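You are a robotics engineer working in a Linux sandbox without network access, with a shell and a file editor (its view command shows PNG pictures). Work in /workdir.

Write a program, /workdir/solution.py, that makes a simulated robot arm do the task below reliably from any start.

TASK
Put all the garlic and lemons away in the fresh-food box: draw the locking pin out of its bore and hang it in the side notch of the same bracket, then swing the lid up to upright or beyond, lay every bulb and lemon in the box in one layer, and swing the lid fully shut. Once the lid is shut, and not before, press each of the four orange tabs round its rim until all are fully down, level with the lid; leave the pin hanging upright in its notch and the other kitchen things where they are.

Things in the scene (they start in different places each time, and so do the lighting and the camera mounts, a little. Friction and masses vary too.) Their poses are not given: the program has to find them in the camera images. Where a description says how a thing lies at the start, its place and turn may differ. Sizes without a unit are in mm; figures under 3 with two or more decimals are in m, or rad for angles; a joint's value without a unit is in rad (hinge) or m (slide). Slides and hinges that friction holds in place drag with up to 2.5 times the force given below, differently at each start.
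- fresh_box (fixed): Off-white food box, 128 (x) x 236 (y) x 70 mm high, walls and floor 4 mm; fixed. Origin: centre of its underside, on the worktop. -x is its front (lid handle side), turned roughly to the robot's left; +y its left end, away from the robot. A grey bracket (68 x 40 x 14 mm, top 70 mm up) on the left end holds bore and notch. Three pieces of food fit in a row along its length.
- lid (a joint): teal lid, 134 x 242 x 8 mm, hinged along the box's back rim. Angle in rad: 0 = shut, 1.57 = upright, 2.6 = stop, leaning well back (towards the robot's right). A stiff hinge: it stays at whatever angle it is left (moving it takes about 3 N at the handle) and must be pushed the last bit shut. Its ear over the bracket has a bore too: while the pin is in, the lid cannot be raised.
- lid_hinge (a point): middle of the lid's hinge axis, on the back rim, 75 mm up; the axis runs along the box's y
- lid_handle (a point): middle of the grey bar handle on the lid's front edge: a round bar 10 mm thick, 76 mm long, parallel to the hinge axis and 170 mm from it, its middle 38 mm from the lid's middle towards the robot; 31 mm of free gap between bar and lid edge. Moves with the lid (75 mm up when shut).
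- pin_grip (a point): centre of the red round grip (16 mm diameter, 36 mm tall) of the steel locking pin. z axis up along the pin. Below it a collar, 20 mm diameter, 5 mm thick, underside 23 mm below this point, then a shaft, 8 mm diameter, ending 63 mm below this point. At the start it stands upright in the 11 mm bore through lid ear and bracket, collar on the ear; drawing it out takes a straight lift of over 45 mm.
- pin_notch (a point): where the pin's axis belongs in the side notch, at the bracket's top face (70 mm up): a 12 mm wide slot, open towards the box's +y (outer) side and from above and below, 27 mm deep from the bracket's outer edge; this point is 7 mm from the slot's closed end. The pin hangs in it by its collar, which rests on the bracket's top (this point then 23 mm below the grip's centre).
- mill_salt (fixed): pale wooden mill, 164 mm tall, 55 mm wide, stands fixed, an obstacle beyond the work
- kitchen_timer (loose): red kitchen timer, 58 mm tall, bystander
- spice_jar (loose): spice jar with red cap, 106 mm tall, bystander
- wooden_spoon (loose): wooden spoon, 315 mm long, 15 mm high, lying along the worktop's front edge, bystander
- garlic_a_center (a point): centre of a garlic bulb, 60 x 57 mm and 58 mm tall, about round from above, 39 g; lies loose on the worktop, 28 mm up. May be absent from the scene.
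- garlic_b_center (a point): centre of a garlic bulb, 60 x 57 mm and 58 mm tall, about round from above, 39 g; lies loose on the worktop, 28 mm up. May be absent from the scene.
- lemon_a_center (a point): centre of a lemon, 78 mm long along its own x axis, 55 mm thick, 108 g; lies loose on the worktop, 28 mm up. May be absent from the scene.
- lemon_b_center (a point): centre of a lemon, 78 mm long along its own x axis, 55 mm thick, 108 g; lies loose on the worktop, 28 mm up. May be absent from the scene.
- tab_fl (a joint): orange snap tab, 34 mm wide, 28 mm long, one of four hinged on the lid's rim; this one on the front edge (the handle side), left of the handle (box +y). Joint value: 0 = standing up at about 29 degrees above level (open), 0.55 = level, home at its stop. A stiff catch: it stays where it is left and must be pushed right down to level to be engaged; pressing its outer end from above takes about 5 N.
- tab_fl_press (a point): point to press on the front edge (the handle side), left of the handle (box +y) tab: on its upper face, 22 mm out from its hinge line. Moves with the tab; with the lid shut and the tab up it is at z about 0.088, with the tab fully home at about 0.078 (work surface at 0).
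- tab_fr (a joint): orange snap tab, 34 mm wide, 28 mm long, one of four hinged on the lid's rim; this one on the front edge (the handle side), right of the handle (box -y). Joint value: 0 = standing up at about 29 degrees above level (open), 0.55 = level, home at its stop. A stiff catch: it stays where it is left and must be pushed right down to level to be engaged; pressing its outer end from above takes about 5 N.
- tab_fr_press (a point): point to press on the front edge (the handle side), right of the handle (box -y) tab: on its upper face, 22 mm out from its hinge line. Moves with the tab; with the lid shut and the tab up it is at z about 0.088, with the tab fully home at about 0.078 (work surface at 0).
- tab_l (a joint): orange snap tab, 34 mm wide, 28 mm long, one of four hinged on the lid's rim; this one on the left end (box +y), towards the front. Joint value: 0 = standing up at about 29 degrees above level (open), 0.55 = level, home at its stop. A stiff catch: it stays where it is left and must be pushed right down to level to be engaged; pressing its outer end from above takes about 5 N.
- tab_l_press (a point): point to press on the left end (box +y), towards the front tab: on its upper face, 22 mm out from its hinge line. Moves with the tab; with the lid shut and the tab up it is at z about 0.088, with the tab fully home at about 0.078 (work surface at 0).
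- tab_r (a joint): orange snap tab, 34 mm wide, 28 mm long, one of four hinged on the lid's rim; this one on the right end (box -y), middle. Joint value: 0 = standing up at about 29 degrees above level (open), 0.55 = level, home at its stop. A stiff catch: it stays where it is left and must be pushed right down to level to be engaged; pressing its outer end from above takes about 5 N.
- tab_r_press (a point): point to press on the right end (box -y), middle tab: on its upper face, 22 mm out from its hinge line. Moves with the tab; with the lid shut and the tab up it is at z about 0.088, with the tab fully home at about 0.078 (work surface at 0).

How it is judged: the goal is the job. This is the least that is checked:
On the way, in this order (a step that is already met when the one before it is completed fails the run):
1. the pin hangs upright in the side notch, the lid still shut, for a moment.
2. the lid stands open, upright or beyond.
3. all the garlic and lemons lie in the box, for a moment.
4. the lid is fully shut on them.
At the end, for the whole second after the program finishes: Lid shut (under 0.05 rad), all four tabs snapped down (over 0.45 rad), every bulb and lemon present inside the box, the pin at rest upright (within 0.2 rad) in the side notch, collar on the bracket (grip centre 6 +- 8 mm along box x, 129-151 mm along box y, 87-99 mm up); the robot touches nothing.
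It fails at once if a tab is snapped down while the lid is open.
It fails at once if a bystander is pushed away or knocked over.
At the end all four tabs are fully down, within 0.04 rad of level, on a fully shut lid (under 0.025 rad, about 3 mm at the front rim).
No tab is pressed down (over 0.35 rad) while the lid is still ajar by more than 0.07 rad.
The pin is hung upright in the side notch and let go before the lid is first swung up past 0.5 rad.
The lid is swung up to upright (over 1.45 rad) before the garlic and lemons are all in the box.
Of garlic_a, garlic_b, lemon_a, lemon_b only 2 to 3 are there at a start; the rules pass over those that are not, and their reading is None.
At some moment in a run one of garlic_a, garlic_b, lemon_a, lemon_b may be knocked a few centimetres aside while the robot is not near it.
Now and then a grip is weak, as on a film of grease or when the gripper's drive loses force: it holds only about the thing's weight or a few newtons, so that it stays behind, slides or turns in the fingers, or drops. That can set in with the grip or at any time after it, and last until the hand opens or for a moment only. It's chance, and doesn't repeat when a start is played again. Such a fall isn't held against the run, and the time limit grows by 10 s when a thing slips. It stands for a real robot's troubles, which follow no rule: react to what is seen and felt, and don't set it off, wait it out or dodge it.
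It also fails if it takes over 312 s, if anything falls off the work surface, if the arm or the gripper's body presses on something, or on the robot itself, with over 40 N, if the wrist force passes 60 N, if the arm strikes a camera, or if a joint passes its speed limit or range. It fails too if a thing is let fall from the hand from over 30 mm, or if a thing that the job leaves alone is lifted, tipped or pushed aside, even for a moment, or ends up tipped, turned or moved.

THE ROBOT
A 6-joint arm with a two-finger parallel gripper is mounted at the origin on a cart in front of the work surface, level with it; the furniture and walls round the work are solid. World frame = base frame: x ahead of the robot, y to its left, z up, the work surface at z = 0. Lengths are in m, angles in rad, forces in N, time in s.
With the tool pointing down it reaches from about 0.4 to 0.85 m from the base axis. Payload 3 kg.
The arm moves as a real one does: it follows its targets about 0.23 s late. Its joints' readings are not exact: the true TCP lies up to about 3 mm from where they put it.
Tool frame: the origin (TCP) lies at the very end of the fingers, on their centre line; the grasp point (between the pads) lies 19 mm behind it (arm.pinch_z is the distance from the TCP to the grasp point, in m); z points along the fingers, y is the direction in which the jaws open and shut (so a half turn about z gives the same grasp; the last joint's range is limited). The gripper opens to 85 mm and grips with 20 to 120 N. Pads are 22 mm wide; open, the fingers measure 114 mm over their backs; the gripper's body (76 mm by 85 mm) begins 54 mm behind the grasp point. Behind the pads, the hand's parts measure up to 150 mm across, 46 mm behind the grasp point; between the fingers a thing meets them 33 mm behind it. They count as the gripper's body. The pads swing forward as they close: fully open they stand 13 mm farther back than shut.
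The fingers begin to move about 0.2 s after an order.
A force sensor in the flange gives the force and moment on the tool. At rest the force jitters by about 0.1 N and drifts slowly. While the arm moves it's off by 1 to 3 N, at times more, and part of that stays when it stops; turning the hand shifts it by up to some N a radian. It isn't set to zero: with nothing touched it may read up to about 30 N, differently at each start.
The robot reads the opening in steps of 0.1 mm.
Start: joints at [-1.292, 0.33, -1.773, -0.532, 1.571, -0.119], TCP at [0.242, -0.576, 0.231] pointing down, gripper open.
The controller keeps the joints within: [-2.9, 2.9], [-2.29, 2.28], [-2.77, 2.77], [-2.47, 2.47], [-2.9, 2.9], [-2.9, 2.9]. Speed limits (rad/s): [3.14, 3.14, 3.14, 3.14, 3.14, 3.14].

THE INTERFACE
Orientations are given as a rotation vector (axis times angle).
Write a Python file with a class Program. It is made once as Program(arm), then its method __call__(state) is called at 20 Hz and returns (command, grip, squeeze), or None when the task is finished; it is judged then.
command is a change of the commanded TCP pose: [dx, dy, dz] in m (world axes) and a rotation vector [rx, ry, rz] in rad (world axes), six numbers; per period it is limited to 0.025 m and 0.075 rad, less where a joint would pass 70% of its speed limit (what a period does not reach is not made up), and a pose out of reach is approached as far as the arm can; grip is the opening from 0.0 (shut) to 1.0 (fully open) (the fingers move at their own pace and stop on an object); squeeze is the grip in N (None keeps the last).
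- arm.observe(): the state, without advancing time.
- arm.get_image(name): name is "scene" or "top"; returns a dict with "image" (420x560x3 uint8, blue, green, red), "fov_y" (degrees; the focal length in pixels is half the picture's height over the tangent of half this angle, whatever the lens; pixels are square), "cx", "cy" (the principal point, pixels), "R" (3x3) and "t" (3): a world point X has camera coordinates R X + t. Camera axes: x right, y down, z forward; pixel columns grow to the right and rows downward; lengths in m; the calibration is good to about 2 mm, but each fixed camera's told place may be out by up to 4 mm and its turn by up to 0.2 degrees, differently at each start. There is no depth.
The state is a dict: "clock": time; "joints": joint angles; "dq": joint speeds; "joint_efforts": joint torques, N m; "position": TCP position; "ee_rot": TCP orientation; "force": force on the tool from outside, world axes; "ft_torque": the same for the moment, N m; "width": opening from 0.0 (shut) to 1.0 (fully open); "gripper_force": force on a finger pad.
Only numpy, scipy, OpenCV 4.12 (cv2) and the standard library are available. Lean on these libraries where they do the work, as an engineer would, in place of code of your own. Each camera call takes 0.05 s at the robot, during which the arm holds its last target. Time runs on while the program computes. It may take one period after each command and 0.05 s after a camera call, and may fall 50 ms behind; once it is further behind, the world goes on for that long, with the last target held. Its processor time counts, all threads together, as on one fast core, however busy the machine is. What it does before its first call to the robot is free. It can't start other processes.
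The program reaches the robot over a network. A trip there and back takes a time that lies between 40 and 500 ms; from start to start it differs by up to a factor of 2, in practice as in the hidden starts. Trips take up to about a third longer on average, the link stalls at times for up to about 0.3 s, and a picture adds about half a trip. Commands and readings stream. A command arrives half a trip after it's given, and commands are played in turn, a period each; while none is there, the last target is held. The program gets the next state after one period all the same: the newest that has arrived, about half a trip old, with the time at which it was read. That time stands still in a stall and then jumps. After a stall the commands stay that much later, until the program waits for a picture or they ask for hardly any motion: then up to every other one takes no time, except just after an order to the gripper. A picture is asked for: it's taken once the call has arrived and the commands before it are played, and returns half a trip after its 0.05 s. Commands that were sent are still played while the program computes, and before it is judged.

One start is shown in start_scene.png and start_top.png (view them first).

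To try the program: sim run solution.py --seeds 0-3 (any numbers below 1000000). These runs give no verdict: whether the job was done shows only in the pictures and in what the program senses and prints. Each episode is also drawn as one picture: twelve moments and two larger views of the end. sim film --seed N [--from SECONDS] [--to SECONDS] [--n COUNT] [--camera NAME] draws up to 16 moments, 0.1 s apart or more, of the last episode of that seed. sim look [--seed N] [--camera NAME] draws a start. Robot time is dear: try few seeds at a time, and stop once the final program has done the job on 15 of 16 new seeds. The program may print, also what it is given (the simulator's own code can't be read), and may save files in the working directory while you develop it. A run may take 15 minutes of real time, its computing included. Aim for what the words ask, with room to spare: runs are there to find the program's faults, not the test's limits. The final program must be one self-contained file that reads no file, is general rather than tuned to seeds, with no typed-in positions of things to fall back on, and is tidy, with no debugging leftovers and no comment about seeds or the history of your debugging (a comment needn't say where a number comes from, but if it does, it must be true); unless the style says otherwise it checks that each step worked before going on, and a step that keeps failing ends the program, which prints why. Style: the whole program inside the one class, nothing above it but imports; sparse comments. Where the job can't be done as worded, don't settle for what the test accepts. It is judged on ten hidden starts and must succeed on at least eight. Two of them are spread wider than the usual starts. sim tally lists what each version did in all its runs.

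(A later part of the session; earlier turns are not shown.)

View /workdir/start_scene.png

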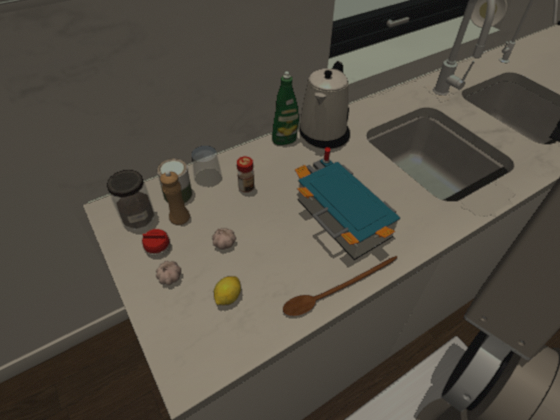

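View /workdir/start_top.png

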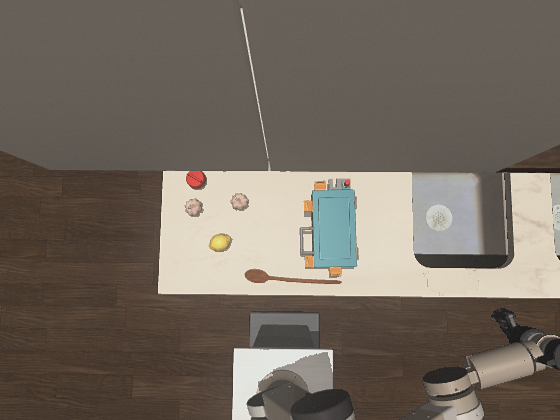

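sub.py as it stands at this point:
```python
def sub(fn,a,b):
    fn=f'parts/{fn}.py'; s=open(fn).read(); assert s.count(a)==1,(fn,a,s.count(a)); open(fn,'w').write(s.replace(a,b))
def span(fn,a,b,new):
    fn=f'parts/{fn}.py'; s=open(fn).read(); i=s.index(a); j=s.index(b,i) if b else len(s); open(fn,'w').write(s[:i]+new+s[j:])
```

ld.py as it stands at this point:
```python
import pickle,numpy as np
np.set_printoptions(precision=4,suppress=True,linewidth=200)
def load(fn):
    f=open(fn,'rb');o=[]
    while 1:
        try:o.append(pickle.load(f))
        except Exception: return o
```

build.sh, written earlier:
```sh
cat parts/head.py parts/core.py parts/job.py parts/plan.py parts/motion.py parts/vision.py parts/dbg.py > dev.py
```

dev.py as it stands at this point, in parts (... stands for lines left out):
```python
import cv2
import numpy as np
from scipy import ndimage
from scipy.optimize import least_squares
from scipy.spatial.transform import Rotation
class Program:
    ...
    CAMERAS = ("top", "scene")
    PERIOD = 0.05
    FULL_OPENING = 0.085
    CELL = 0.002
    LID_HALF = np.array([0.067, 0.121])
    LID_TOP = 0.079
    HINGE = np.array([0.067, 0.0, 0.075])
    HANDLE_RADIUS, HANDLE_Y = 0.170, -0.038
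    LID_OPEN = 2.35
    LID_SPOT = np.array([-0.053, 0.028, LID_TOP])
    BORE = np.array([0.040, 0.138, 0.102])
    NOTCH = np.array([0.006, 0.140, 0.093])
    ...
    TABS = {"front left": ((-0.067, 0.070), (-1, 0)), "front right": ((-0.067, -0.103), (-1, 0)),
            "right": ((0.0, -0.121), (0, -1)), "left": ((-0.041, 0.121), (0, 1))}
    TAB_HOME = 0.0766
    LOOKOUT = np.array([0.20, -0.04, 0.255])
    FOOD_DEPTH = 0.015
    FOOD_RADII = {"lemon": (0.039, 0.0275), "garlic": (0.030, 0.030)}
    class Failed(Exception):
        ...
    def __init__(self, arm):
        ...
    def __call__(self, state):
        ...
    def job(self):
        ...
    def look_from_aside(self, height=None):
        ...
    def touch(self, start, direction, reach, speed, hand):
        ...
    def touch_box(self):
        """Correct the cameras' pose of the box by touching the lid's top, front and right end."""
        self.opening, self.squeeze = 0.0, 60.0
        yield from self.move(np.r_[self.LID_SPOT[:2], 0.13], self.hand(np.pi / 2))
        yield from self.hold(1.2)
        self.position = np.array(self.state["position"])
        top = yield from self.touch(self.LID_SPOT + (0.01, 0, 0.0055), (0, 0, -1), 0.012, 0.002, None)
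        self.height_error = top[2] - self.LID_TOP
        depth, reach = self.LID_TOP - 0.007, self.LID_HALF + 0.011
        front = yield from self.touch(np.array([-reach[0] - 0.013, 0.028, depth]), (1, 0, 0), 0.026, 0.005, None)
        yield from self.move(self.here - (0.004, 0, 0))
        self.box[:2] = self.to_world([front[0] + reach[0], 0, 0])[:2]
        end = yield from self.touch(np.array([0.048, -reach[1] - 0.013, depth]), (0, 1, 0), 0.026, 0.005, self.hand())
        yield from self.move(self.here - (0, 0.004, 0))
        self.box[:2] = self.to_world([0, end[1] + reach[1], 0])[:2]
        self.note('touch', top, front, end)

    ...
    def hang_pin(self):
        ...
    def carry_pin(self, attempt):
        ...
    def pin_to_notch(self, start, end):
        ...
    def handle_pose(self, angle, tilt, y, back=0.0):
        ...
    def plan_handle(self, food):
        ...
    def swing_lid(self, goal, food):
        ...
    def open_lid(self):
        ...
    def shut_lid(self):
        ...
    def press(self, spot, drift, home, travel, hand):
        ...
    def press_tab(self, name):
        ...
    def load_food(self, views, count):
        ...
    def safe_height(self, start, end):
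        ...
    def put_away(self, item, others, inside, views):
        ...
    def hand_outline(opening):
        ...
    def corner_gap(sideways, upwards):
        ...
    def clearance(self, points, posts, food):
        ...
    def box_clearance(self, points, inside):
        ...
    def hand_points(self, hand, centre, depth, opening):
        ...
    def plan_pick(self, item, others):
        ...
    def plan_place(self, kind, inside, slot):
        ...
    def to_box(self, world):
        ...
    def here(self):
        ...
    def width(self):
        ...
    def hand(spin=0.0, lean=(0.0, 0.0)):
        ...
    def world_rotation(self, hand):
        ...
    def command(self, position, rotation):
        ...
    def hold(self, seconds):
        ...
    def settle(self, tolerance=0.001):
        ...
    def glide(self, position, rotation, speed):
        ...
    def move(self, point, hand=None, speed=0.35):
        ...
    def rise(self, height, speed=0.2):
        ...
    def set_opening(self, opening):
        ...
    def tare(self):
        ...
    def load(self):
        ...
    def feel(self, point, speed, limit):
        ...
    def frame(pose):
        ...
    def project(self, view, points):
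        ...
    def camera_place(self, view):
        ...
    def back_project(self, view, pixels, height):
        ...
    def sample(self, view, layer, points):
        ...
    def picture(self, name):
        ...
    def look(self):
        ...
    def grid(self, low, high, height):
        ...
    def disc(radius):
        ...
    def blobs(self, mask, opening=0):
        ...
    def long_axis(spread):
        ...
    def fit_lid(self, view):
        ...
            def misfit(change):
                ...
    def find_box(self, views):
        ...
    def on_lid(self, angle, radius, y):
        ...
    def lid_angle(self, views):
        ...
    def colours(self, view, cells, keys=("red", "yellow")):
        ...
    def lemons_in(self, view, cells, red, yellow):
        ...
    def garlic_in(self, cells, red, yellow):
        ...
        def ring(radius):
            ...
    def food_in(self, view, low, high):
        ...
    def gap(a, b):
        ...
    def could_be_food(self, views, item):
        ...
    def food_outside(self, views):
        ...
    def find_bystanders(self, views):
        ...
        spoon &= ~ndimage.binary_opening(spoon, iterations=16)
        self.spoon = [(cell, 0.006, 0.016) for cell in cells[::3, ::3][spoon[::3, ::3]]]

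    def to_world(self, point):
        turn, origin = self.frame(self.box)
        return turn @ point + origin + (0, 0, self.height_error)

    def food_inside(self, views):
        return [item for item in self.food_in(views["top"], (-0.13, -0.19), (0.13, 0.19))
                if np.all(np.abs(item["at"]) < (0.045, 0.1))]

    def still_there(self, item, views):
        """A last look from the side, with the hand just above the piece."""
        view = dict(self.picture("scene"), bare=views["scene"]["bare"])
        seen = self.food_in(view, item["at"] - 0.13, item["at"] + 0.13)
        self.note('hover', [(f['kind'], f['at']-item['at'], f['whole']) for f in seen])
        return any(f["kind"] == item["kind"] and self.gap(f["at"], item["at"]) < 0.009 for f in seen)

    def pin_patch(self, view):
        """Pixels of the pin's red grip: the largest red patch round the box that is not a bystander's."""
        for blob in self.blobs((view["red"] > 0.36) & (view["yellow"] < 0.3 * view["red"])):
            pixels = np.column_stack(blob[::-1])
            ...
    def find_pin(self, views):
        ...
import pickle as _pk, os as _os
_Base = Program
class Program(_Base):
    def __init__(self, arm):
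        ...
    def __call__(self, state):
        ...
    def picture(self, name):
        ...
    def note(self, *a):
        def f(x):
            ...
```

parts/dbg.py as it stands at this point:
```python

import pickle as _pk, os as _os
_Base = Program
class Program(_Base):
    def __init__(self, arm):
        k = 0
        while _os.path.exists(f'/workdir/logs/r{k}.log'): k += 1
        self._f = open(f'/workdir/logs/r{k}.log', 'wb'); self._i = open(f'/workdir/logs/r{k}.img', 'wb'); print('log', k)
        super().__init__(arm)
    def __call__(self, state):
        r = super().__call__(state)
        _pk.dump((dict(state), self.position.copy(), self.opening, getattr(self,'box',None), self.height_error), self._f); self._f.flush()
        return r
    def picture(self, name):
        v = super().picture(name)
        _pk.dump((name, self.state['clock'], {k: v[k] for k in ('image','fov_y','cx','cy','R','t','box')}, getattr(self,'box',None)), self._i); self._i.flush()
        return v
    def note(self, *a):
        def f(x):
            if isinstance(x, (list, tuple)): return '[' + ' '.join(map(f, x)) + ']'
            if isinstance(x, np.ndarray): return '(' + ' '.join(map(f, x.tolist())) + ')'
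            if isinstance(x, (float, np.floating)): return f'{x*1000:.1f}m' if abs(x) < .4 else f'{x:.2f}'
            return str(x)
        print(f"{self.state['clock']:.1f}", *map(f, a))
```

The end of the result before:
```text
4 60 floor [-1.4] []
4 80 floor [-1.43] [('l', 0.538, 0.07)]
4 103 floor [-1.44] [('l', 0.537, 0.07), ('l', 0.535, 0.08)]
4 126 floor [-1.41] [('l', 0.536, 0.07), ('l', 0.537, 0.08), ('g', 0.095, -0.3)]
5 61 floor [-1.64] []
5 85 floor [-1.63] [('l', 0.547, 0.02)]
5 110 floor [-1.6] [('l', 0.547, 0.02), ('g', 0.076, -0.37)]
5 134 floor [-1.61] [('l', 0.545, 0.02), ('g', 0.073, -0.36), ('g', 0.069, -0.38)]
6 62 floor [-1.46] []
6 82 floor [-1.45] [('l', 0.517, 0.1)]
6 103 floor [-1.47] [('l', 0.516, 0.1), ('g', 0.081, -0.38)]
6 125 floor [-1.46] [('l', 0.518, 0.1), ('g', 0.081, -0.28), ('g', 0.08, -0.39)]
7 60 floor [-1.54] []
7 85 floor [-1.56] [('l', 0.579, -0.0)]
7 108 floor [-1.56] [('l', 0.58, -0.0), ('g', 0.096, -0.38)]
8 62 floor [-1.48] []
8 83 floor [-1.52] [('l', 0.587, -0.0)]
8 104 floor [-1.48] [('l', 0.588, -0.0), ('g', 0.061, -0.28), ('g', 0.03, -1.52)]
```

```bash
cd /workdir; python3 - <<'E'
from sub import *
span('vision','    def food_inside','    def still_there','''    def food_inside(self, views):
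        """Food in the open box, where it shows light on the dark floor."""
        top = views["top"]
        cells = self.grid((-0.056, -0.11), (0.056, 0.11), 0.028)
        light = self.sample(top, top["light"], cells)
        return [item for item in self.food_in(top, (-0.13, -0.19), (0.13, 0.19))
                if np.all(np.abs(item["at"]) < (0.045, 0.1))
                and np.median(light[self.gap(cells, item["at"]) < 0.02]) > np.percentile(light, 25) + 0.45]

''')
sub('job',"        self.note('touch', top, front, end)\n","")
E
sh build.sh; time sim run dev.py --seeds 100-107 > o1.txt; grep -v -E " (bore|hover|plan|pick|out) " o1.txt
```

```text
seed 100: ran (214.12 s, 1.54 s of it while the program computed)
  peaks (forces smoothed over 0.04 s; joint_speed as a share of its limit): {'wrist_N': 26.89, 'joint_speed': 0.49}
  printed:
    log 9
    27.4 grip 15.0m 24.67 (195.3m -0.73 3.04)
    33.5 across None 15.0m (152.6m -1.28 0.92)
    42.9 seat (6.1m 140.2m 83.0m) 15.0m (-1.66 -4.31 8.59)
    46.7 notch (4.3m 5.8m -0.0m) -62.9m 76
    59.9 swing 0.87 -38.0m 2.35 9.23 (-1.13 -245.3m 276.1m) 13.5m
    62.9 lid 2.36
    73.2 grip 51.2m 36.73 (0.94 300.6m 159.9m)
    80.9 over 51.3m 33.59
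    86.7 laid (-0.0m 71.6m 17.4m) (0.2m 71.9m 19.0m) (-50.1m -1.07 9.01) 51.3m
    100.7 grip 53.0m 24.29 (0.76 -6.96 11.05)
    105.4 over 52.8m 26.59
    110.2 laid (-3.0m -67.6m 17.4m) (-2.9m -67.5m 22.2m) (-1.31 -5.45 10.85) 52.8m
    123.9 grip 51.8m 24.37 (1.59 -4.75 8.67)
    126.2 over 0.0m 0.0m
    140.1 grip 50.9m 25.03 (-133.6m -4.03 7.42)
    146.6 over 50.8m 25.80
    152.5 laid (-0.0m 0.0m 17.0m) (0.1m 0.3m 17.2m) (-2.85 -5.66 11.95) 50.8m
    169.0 swing 0.87 -38.0m 10.0m 5.26 (-398.8m 66.0m 0.91) 13.5m
    173.2 lid 20.0m
    181.1 press 1.85 (-52.9m 28.3m 78.9m) (-4.45 -11.53 15.68)
    187.6 press 6.82 (-92.4m 70.8m 76.7m) (-5.30 -9.44 14.76)
    194.3 press 4.18 (-92.0m -102.8m 76.3m) (-0.63 -6.68 17.43)
    202.4 press 8.43 (0.5m -145.8m 76.3m) (-1.93 -10.03 17.36)
    209.1 press 7.34 (-41.2m 144.5m 76.9m) (0.42 -7.80 17.28)
    212.4 notch (4.5m 6.0m -0.0m) -73.5m 75
    Done.
seed 101: ran (196.31 s, 1.25 s of it while the program computed)
  peaks (forces smoothed over 0.04 s; joint_speed as a share of its limit): {'wrist_N': 28.83, 'joint_speed': 0.48}
  printed:
    log 11
    29.6 grip 15.0m 24.47 (137.9m -1.15 2.62)
    35.9 across None 14.8m (-0.44 111.3m -216.3m)
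    43.3 seat (5.9m 140.3m 87.8m) 14.8m (-1.35 -3.27 8.81)
    46.9 notch (2.2m 2.3m -0.0m) -41.3m 60
    60.4 swing 0.87 -38.0m 2.35 10.53 (-1.90 -345.6m 276.5m) 13.6m
    63.5 lid 2.34
    72.6 grip 52.7m 25.14 (-1.26 -2.72 5.62)
    76.8 over 52.6m 26.38
    82.2 laid (-0.0m 71.6m 17.4m) (0.2m 71.9m 20.0m) (1.54 -2.59 9.71) 52.6m
    96.6 grip 52.8m 24.58 (1.08 -4.70 9.37)
    103.2 over 52.7m 26.42
    108.3 laid (-0.0m -71.6m 17.4m) (-0.0m -71.5m 21.3m) (-1.79 -4.32 10.00) 52.7m
    122.7 grip 51.5m 23.55 (2.77 -5.07 12.38)
    128.2 over 51.3m 25.70
    133.9 laid (-0.0m 0.0m 17.0m) (0.1m 0.1m 17.8m) (-2.91 -2.83 7.98) 51.3m
    150.4 swing 0.87 -38.0m 10.0m 7.16 (1.15 0.88 1.57) 13.5m
    154.8 lid 40.0m
    162.9 press 3.23 (-52.9m 28.2m 78.8m) (-4.18 -12.58 16.89)
    169.2 press 6.02 (-92.0m 70.4m 76.7m) (-6.99 -7.20 15.90)
    176.8 press 11.64 (-89.4m -102.5m 76.4m) (-9.07 -5.77 20.98)
    184.7 press 9.22 (0.5m -145.8m 76.2m) (-3.38 -9.50 19.28)
    191.2 press 8.59 (-41.1m 144.1m 76.9m) (327.1m -6.14 17.93)
    194.5 notch (1.9m 2.2m -0.0m) -27.1m 62
    Done.
seed 102: ran (180.92 s, 1.18 s of it while the program computed)
  peaks (forces smoothed over 0.04 s; joint_speed as a share of its limit): {'wrist_N': 26.34, 'joint_speed': 0.47}
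  printed:
    log 10
    28.8 grip 15.8m 2.26 (0.52 -0.47 0.58)
    37.2 grip 15.0m 24.69 (0.75 43.4m 2.95)
    43.4 across None 14.8m (1.13 -106.0m 171.4m)
    50.4 seat (6.0m 140.4m 89.9m) 14.8m (-3.98 -4.15 13.68)
    54.0 notch (3.8m 2.2m -0.0m) -1.3m 71
    67.1 swing 0.87 -38.0m 2.35 13.87 (-2.34 3.3m 2.25) 13.6m
    70.2 lid 2.34
    80.5 grip 52.8m 24.16 (3.63 -5.12 10.65)
    88.1 over 52.7m 26.40
    93.4 laid (-0.0m 71.6m 17.4m) (0.3m 72.0m 20.8m) (278.8m -0.84 8.07) 52.7m
    107.6 grip 54.1m 24.12 (3.36 -5.44 11.36)
    114.4 over 53.9m 26.41
    119.6 laid (-3.0m -67.6m 17.4m) (-3.0m -67.4m 21.9m) (-2.15 -6.67 10.93) 53.9m
    135.9 swing 0.87 -38.0m 10.0m 7.54 (-1.03 -191.3m 3.68) 13.6m
    140.2 lid 20.0m
    148.1 press 3.07 (-52.9m 28.1m 78.8m) (-4.88 -10.87 17.66)
    154.7 press 10.61 (-92.6m 71.1m 76.6m) (-7.03 -10.64 17.61)
    161.8 press 6.67 (-88.8m -103.3m 76.5m) (-7.33 -3.04 17.15)
    169.5 press 7.69 (0.6m -145.9m 76.4m) (-4.07 -8.66 15.46)
    176.0 press 11.15 (-41.5m 144.6m 76.8m) (-1.57 -5.84 20.87)
    179.3 notch (3.6m 1.8m -0.0m) -12.5m 72
    Done.
seed 103: ran (196.88 s, 1.45 s of it while the program computed)
  peaks (forces smoothed over 0.04 s; joint_speed as a share of its limit): {'wrist_N': 26.67, 'joint_speed': 0.47}
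  printed:
    log 12
    30.2 grip 15.0m 24.65 (-1.24 -0.45 3.10)
    36.2 across None 15.0m (-98.3m -337.2m 1.02)
    45.7 seat (5.9m 140.3m 83.0m) 15.0m (-3.37 -3.43 8.11)
    49.6 notch (2.2m 1.9m -0.0m) -46.4m 62
    62.8 swing 0.87 -38.0m 2.35 11.29 (-1.61 -0.81 2.60) 13.6m
    66.1 lid 2.34
    74.9 grip 52.3m 24.67 (-0.82 -3.90 8.70)
    79.0 over 52.2m 26.43
    84.4 laid (-0.0m 71.6m 17.4m) (0.2m 71.9m 21.0m) (1.24 -3.19 7.87) 52.2m
    98.7 grip 52.7m 24.17 (3.35 -5.45 10.88)
    104.1 over 52.6m 26.45
    109.1 laid (-0.0m -71.6m 17.4m) (0.1m -71.4m 21.9m) (-3.67 -4.29 10.38) 52.6m
    123.3 grip 50.8m 24.66 (-0.47 -3.39 7.57)
    129.8 over 50.7m 25.82
    135.6 laid (-0.0m 0.0m 17.0m) (0.1m 0.2m 17.3m) (-3.69 -4.65 9.59) 50.7m
    151.9 swing 0.87 -38.0m 10.0m 5.16 (0.86 -0.40 -0.91) 13.5m
    156.3 lid 20.0m
    164.3 press 1.95 (-52.8m 28.4m 78.8m) (-5.44 -11.40 16.80)
    170.4 press 6.32 (-92.4m 70.5m 76.7m) (-8.44 -7.63 15.99)
    178.0 press 10.41 (-89.8m -102.7m 76.4m) (-7.89 -5.90 19.72)
    185.8 press 7.68 (0.6m -145.7m 76.3m) (-4.22 -8.67 17.24)
    191.8 press 5.93 (-41.9m 143.3m 77.0m) (-2.61 -9.11 14.44)
    195.1 notch (2.2m 1.9m -0.0m) -46.4m 62
    Done.
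seed 104: ran (198.92 s, 1.43 s of it while the program computed)
  peaks (forces smoothed over 0.04 s; joint_speed as a share of its limit): {'wrist_N': 27.22, 'joint_speed': 0.48}
  printed:
    log 13
    29.5 grip 15.0m 24.70 (233.7m -114.0m 2.56)
    35.5 across None 15.0m (-373.7m 132.4m 0.47)
    44.7 seat (6.2m 140.1m 83.0m) 15.0m (-3.11 -3.96 8.24)
    48.5 notch (1.4m -0.4m -0.0m) 23.3m 66
    62.1 swing 0.87 -38.0m 2.35 12.59 (-1.24 -147.3m 2.85) 13.6m
    65.4 lid 2.34
    74.9 grip 52.9m 23.32 (-297.2m -9.29 14.61)
    80.2 over 52.7m 26.40
    85.5 laid (-0.0m 71.6m 17.4m) (0.3m 71.9m 21.0m) (0.92 -0.56 7.75) 52.7m
    99.3 grip 54.8m 24.29 (-107.4m -6.49 10.35)
    105.8 over 53.6m 26.36
    110.8 laid (-3.0m -67.6m 17.4m) (-2.8m -67.5m 21.6m) (-1.65 -6.34 10.37) 53.6m
    125.1 grip 55.1m 23.30 (2.48 -9.14 14.38)
    130.8 over 54.8m 26.51
    136.6 laid (-0.0m -4.0m 17.0m) (0.0m -3.9m 17.7m) (-3.00 -5.36 9.81) 54.8m
    153.0 swing 0.87 -38.0m 10.0m 5.87 (0.47 -0.88 1.30) 13.5m
    157.3 lid 20.0m
    165.2 press 3.40 (-52.8m 28.2m 78.9m) (-5.44 -10.73 18.18)
    171.4 press 5.95 (-92.2m 70.5m 76.7m) (-9.01 -6.55 16.35)
    178.9 press 7.10 (-89.1m -103.3m 76.5m) (-8.56 -2.58 16.50)
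    186.8 press 6.95 (0.6m -145.9m 76.4m) (-3.50 -7.28 15.87)
    193.5 press 11.19 (-41.3m 144.9m 76.8m) (238.2m -5.91 21.41)
    197.1 notch (1.4m -0.3m -0.0m) 16.2m 66
    Done.
seed 105: ran (173.74 s, 1.18 s of it while the program computed)
  peaks (forces smoothed over 0.04 s; joint_speed as a share of its limit): {'wrist_N': 26.21, 'joint_speed': 0.47}
  printed:
    log 14
    29.0 grip 15.0m 24.70 (0.94 340.4m 2.60)
    35.1 across None 15.0m (-0.55 -208.4m -288.1m)
    44.4 seat (6.0m 140.2m 83.0m) 15.0m (-2.20 -3.53 8.19)
    48.1 notch (1.8m 1.9m -0.0m) -85.7m 60
    61.3 swing 0.87 -38.0m 2.35 12.42 (2.19 0.62 4.42) 13.6m
    64.5 lid 2.36
    74.9 grip 54.2m 23.44 (5.46 -7.92 14.52)
    80.3 over 54.0m 26.41
    85.7 laid (-3.0m 67.6m 17.4m) (-2.7m 68.0m 20.2m) (1.29 1.18 7.87) 54.0m
    100.7 grip 52.0m 23.93 (2.73 -5.68 11.25)
    106.4 over 51.8m 25.60
    111.4 laid (-3.0m -67.6m 17.4m) (-2.9m -67.5m 21.7m) (0.47 -3.44 6.67) 51.8m
    128.0 swing 0.87 -38.0m 10.0m 5.68 (-4.52 -0.60 -0.65) 13.5m
    132.4 lid 20.0m
    140.3 press 3.26 (-53.0m 28.2m 78.9m) (-5.24 -11.58 15.99)
    146.6 press 6.90 (-92.5m 70.7m 76.7m) (-6.72 -10.52 14.90)
    153.8 press 9.31 (-89.5m -103.0m 76.5m) (-9.12 -2.45 17.97)
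    161.7 press 6.96 (0.6m -146.0m 76.2m) (-4.36 -9.60 16.80)
    168.7 press 13.08 (-41.4m 144.9m 76.8m) (0.83 -5.29 23.23)
    172.0 notch (2.1m 1.9m -0.0m) -66.8m 60
    Done.
seed 106: ran (170.06 s, 1.0 s of it while the program computed)
  peaks (forces smoothed over 0.04 s; joint_speed as a share of its limit): {'wrist_N': 26.02, 'joint_speed': 0.48}
  printed:
    log 15
    28.6 grip 15.0m 24.43 (-1.02 0.45 2.43)
    34.6 across None 15.0m (0.45 112.5m 0.87)
    44.1 seat (6.1m 140.2m 83.0m) 15.0m (-2.30 -3.23 8.58)
    47.8 notch (2.0m 1.5m -0.0m) -42.6m 69
    60.8 swing 0.87 -38.0m 2.35 11.67 (-1.15 23.3m 2.06) 13.6m
    63.9 lid 2.36
    73.1 grip 52.8m 24.17 (1.91 -5.14 11.12)
    78.1 over 52.6m 26.47
    83.3 laid (-0.0m 71.6m 17.4m) (0.3m 71.9m 20.8m) (0.74 0.57 6.98) 52.7m
    97.8 grip 52.9m 24.51 (294.5m -4.98 8.60)
    103.3 over 52.8m 26.45
    108.2 laid (-0.0m -71.6m 17.4m) (0.2m -71.4m 21.8m) (-1.72 -3.69 10.41) 52.8m
    124.6 swing 0.87 -38.0m 10.0m 6.45 (-90.3m -0.60 0.46) 13.5m
    129.1 lid 40.0m
    137.0 press 3.39 (-53.0m 28.2m 78.9m) (-1.41 -7.21 12.58)
    143.9 press 11.06 (-92.5m 71.1m 76.6m) (-6.60 -10.40 19.15)
    151.3 press 9.47 (-89.9m -102.7m 76.4m) (-7.37 -5.46 18.68)
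    159.0 press 5.34 (0.2m -146.0m 76.3m) (-2.18 -10.12 16.50)
    165.1 press 9.01 (-41.7m 144.1m 77.0m) (-0.50 -6.88 18.66)
    168.4 notch (2.0m 1.1m -0.0m) -56.8m 71
    Done.
seed 107: ran (170.16 s, 1.07 s of it while the program computed)
  peaks (forces smoothed over 0.04 s; joint_speed as a share of its limit): {'wrist_N': 25.21, 'joint_speed': 0.47}
  printed:
    log 16
    28.5 grip 15.0m 24.65 (-1.34 -379.0m 2.96)
    34.7 across None 15.0m (97.2m 0.81 0.81)
    44.0 seat (6.2m 140.1m 83.0m) 15.0m (-2.68 -4.48 8.69)
    47.8 notch (2.9m 1.3m -0.0m) 3.0m 63
    61.0 swing 0.87 -38.0m 2.35 12.72 (-1.48 160.4m 1.32) 13.6m
    64.2 lid 2.34
    73.8 grip 52.9m 23.80 (2.19 -7.23 12.86)
    78.3 over 52.7m 26.40
    83.5 laid (-0.0m 71.6m 17.4m) (0.2m 71.9m 20.9m) (1.77 -1.53 8.06) 52.7m
    98.4 grip 54.7m 25.47 (0.86 -3.74 6.11)
    104.1 over 54.6m 26.53
    108.9 laid (-3.0m -67.6m 17.4m) (-2.9m -67.5m 22.0m) (-1.53 -4.00 8.03) 54.6m
    125.2 swing 0.87 -38.0m 10.0m 5.38 (-7.5m 0.47 -54.7m) 13.5m
    129.7 lid 20.0m
    137.6 press 1.56 (-52.9m 28.2m 78.9m) (-5.47 -11.26 15.03)
    143.9 press 4.30 (-92.1m 70.4m 76.7m) (-5.84 -6.92 17.86)
    151.3 press 7.29 (-89.1m -103.5m 76.5m) (-8.65 -4.33 18.80)
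    159.2 press 9.47 (0.7m -145.9m 76.3m) (-5.15 -8.21 16.38)
    165.1 press 6.53 (-41.8m 144.6m 77.0m) (-3.12 -10.37 15.94)
    168.4 notch (2.9m 1.3m -0.0m) 3.0m 63
    Done.
seed 100 drawn, picture: /workdir/pics/film_68_100.png
seed 101 drawn, picture: /workdir/pics/film_68_101.png
seed 102 drawn, picture: /workdir/pics/film_68_102.png
seed 103 drawn, picture: /workdir/pics/film_68_103.png
seed 104 drawn, picture: /workdir/pics/film_68_104.png
seed 105 drawn, picture: /workdir/pics/film_68_105.png
seed 106 drawn, picture: /workdir/pics/film_68_106.png
seed 107 drawn, picture: /workdir/pics/film_68_107.png
8 run

real	5m56.579s
user	0m0.018s
sys	0m0.013s
```

```bash
cd /workdir; sed -n '/seed 100:/,/seed 101:/p' o1.txt | grep -E " (hover|plan|pick|out) "; python3 - <<'E'
from ld import *
for k,a,b in ((11,29,44),(10,36,51),(9,72,77),(9,123,127)):
  L=load(f'logs/r{k}.log');last=None;print(k)
  for i,(st,p,g,bx,h) in enumerate(L):
    t=st['clock']; cur=(round(st['width']*85,1),round(st['gripper_force']/2))
    if a<t<b and cur!=last: print('  ',round(t,2),(st['position']*1000).round(1),st['force'].round(1),cur[0],round(st['gripper_force'],1))
    last=cur
E
sim film --seed 100 --from 123.5 --to 128 --n 12
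```

```text
    62.9 out [[lemon (-0.59 3.1m)] [garlic (-0.41 52.3m)] [garlic (-379.7m -132.4m)]] in []
    62.9 plan lemon 7.3m (-0.0m 68.0m 32.0m) None
    62.9 pick 5.3m 70.0m (0.0m 149.4m -0.99)
    68.4 hover [[lemon (-1.3m 0.6m) True]]
    91.0 out [[garlic (-0.41 52.4m)] [garlic (-379.8m -132.2m)]] in [[lemon (-2.3m 80.1m) 0.48 0.48]]
    91.0 plan garlic 9.7m (-3.0m -64.0m 32.0m) None
    91.0 pick 50.8m 85.0m (0.0m 0.0m -1.00)
    95.8 hover [[garlic (-2.2m -0.1m) True]]
    114.3 out [[garlic (-0.41 52.4m)]] in [[lemon (-2.3m 80.1m) 0.48 0.48] [garlic (-3.5m -67.4m) 0.0m 82.9m]]
    114.3 plan garlic 7.3m (-0.0m 0.0m 32.0m) None
    114.3 pick 47.8m 85.0m (0.0m 0.0m -1.00)
    119.1 hover [[garlic (-2.6m 0.8m) True]]
    130.6 out [[garlic (-0.41 52.4m)]] in [[lemon (-2.4m 80.1m) 0.48 0.48] [garlic (-3.4m -67.4m) 0.0m 83.4m]]
    130.6 plan garlic 7.3m (-0.0m 0.0m 32.0m) None
    130.6 pick 47.9m 85.0m (0.0m 0.0m -1.00)
    135.3 hover [[garlic (-1.8m 0.5m) True]]
    156.9 out [] in [[lemon (-2.4m 80.1m) 0.48 0.48] [garlic (-3.5m -67.3m) 0.0m 80.1m] [garlic (3.4m 4.3m) 0.0m 83.4m]]
11
   29.38 [ 689.8 -182.8   91.6] [  6.1 -17.2  -3.3] 29.6 0.0
   29.44 [ 689.8 -182.8   91.6] [  6.  -17.1  -3.6] 20.0 0.0
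   29.49 [ 689.8 -182.8   91.6] [  5.6 -17.8  -1.5] 15.0 24.4
   30.89 [ 689.2 -183.   109.4] [  6.5 -16.8  -4.4] 15.5 9.2
   30.94 [ 689.3 -183.   110.3] [  5.9 -17.1  -4.2] 15.7 4.0
   30.99 [ 689.4 -183.   111.2] [  6.3 -16.6  -5.6] 14.8 29.0
   31.04 [ 689.4 -183.1  112.1] [  6.  -17.   -5.2] 14.8 26.0
   43.63 [ 691.1 -148.9   87.4] [  6.7 -16.4  -3. ] 16.3 0.0
   43.67 [ 691.1 -148.9   87.4] [  6.9 -16.4  -2.8] 21.9 0.0
   43.74 [ 691.1 -148.9   87.4] [  6.5 -16.7  -3.6] 26.0 0.0
10
   36.87 [ 651.  -307.7   91.7] [ 8.1 -6.7 -0.5] 30.6 0.0
   36.92 [ 651.  -307.7   91.7] [ 8.4 -6.7 -0.6] 23.7 0.0
   36.96 [ 651.  -307.7   91.7] [ 8.4 -6.6 -0.6] 17.5 0.0
   37.01 [ 651.  -307.7   91.7] [ 7.9 -7.3  2.8] 15.0 24.7
   40.37 [ 651.1 -307.4  139. ] [ 8.3 -5.8 -1.3] 15.5 9.2
   40.42 [ 651.3 -307.1  139.1] [ 8.  -6.4 -1.2] 15.7 3.9
   40.46 [ 651.4 -306.9  139.2] [ 7.7 -5.9 -2.1] 14.8 28.6
   40.52 [ 651.5 -306.7  139.3] [ 7.9 -6.  -2. ] 14.8 25.9
   50.37 [ 655.7 -274.1   89.4] [ 4.  -2.7 12.1] 14.8 27.2
   50.67 [ 656.  -274.1   89.2] [ 8.2 -6.4 -0.3] 16.1 0.0
   50.72 [ 656.  -274.1   89.2] [ 8.4 -6.9 -0.9] 23.1 0.0
   50.77 [ 655.9 -274.1   89.1] [ 8.5 -6.6 -0.4] 25.9 0.0
   50.82 [ 655.3 -273.8   88.4] [ 8.3 -6.3 -1.5] 26.0 0.0
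9
   72.75 [624.8 344.6  12.8] [ 9.2 -7.4 -4.6] 64.3 0.0
   72.8 [624.8 344.6  12.8] [ 9.4 -7.4 -4.7] 57.0 0.0
   72.85 [625.2 344.7  13.3] [  6.2 -10.8   3.4] 52.9 24.7
   72.9 [625.2 344.8  13.3] [  6.9 -10.4   1.5] 52.9 25.3
   73.05 [625.2 344.8  13.3] [10.  -7.6 -4.5] 51.2 36.8
   73.69 [625.2 344.7  14. ] [ 9.7 -7.6 -7.2] 51.3 34.3
9
   123.54 [645.4 161.6  12.7] [10.9 -9.6 -5.2] 83.6 0.0
   123.6 [645.4 161.6  12.7] [10.9 -9.7 -4.9] 76.2 0.0
   123.64 [645.4 161.6  12.7] [10.9 -9.9 -5. ] 70.6 0.0
   123.69 [645.4 161.6  12.6] [10.8 -9.8 -4.8] 63.6 0.0
   123.73 [645.4 161.6  12.6] [ 11.  -10.   -4.8] 57.6 0.0
   123.8 [645.8 161.6  13. ] [  4.2 -11.1   4.7] 51.9 23.8
   123.85 [645.8 161.6  13. ] [  5.4 -10.6   3.8] 51.8 24.4
   124.0 [645.8 161.6  13. ] [10.5 -9.8 -4.9] 50.0 21.6
   124.04 [645.8 161.7  13. ] [10.4 -9.5 -5.5] 50.4 10.0
   124.1 [645.8 161.6  13. ] [10.2 -9.8 -5.4] 50.9 1.7
   124.2 [645.8 161.6  13. ] [10.2 -9.7 -5.4] 51.0 1.1
   124.6 [646.4 161.7  22.2] [10.4 -9.5 -5.8] 50.7 0.1
   124.65 [647.  161.8  26.8] [11.2 -9.7 -5.3] 46.9 0.6
   124.7 [647.4 161.9  31.8] [ 10.8 -10.1  -5.2] 43.1 0.8
   124.75 [647.8 161.9  37.1] [10.3 -9.1 -4.5] 39.0 1.1
   124.8 [648.1 162.   42.7] [11.  -8.2 -4.9] 32.2 0.7
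   124.84 [647.7 161.9  47.1] [10.6 -9.3 -4.9] 25.6 0.1
   124.9 [647.1 161.8  53.5] [ 11.2 -10.3  -5.8] 16.3 0.1
   124.95 [646.8 161.8  59.5] [ 10.4 -10.   -6. ] 8.2 0.0
   124.99 [646.5 161.7  64.7] [10.6 -9.3 -4.9] 1.7 0.0
   125.05 [645.9 161.7  71.9] [10.7 -9.1 -5.5] 0.0 0.0
   126.55 [645.3 161.6 200.4] [10.6 -9.7 -5.3] 2.4 0.0
   126.59 [645.3 161.6 200.4] [10.8 -9.8 -5.3] 4.9 0.0
   126.65 [645.3 161.6 200.5] [10.8 -9.5 -5.1] 5.0 0.0
picture: /workdir/pics/part_0_100.png
```

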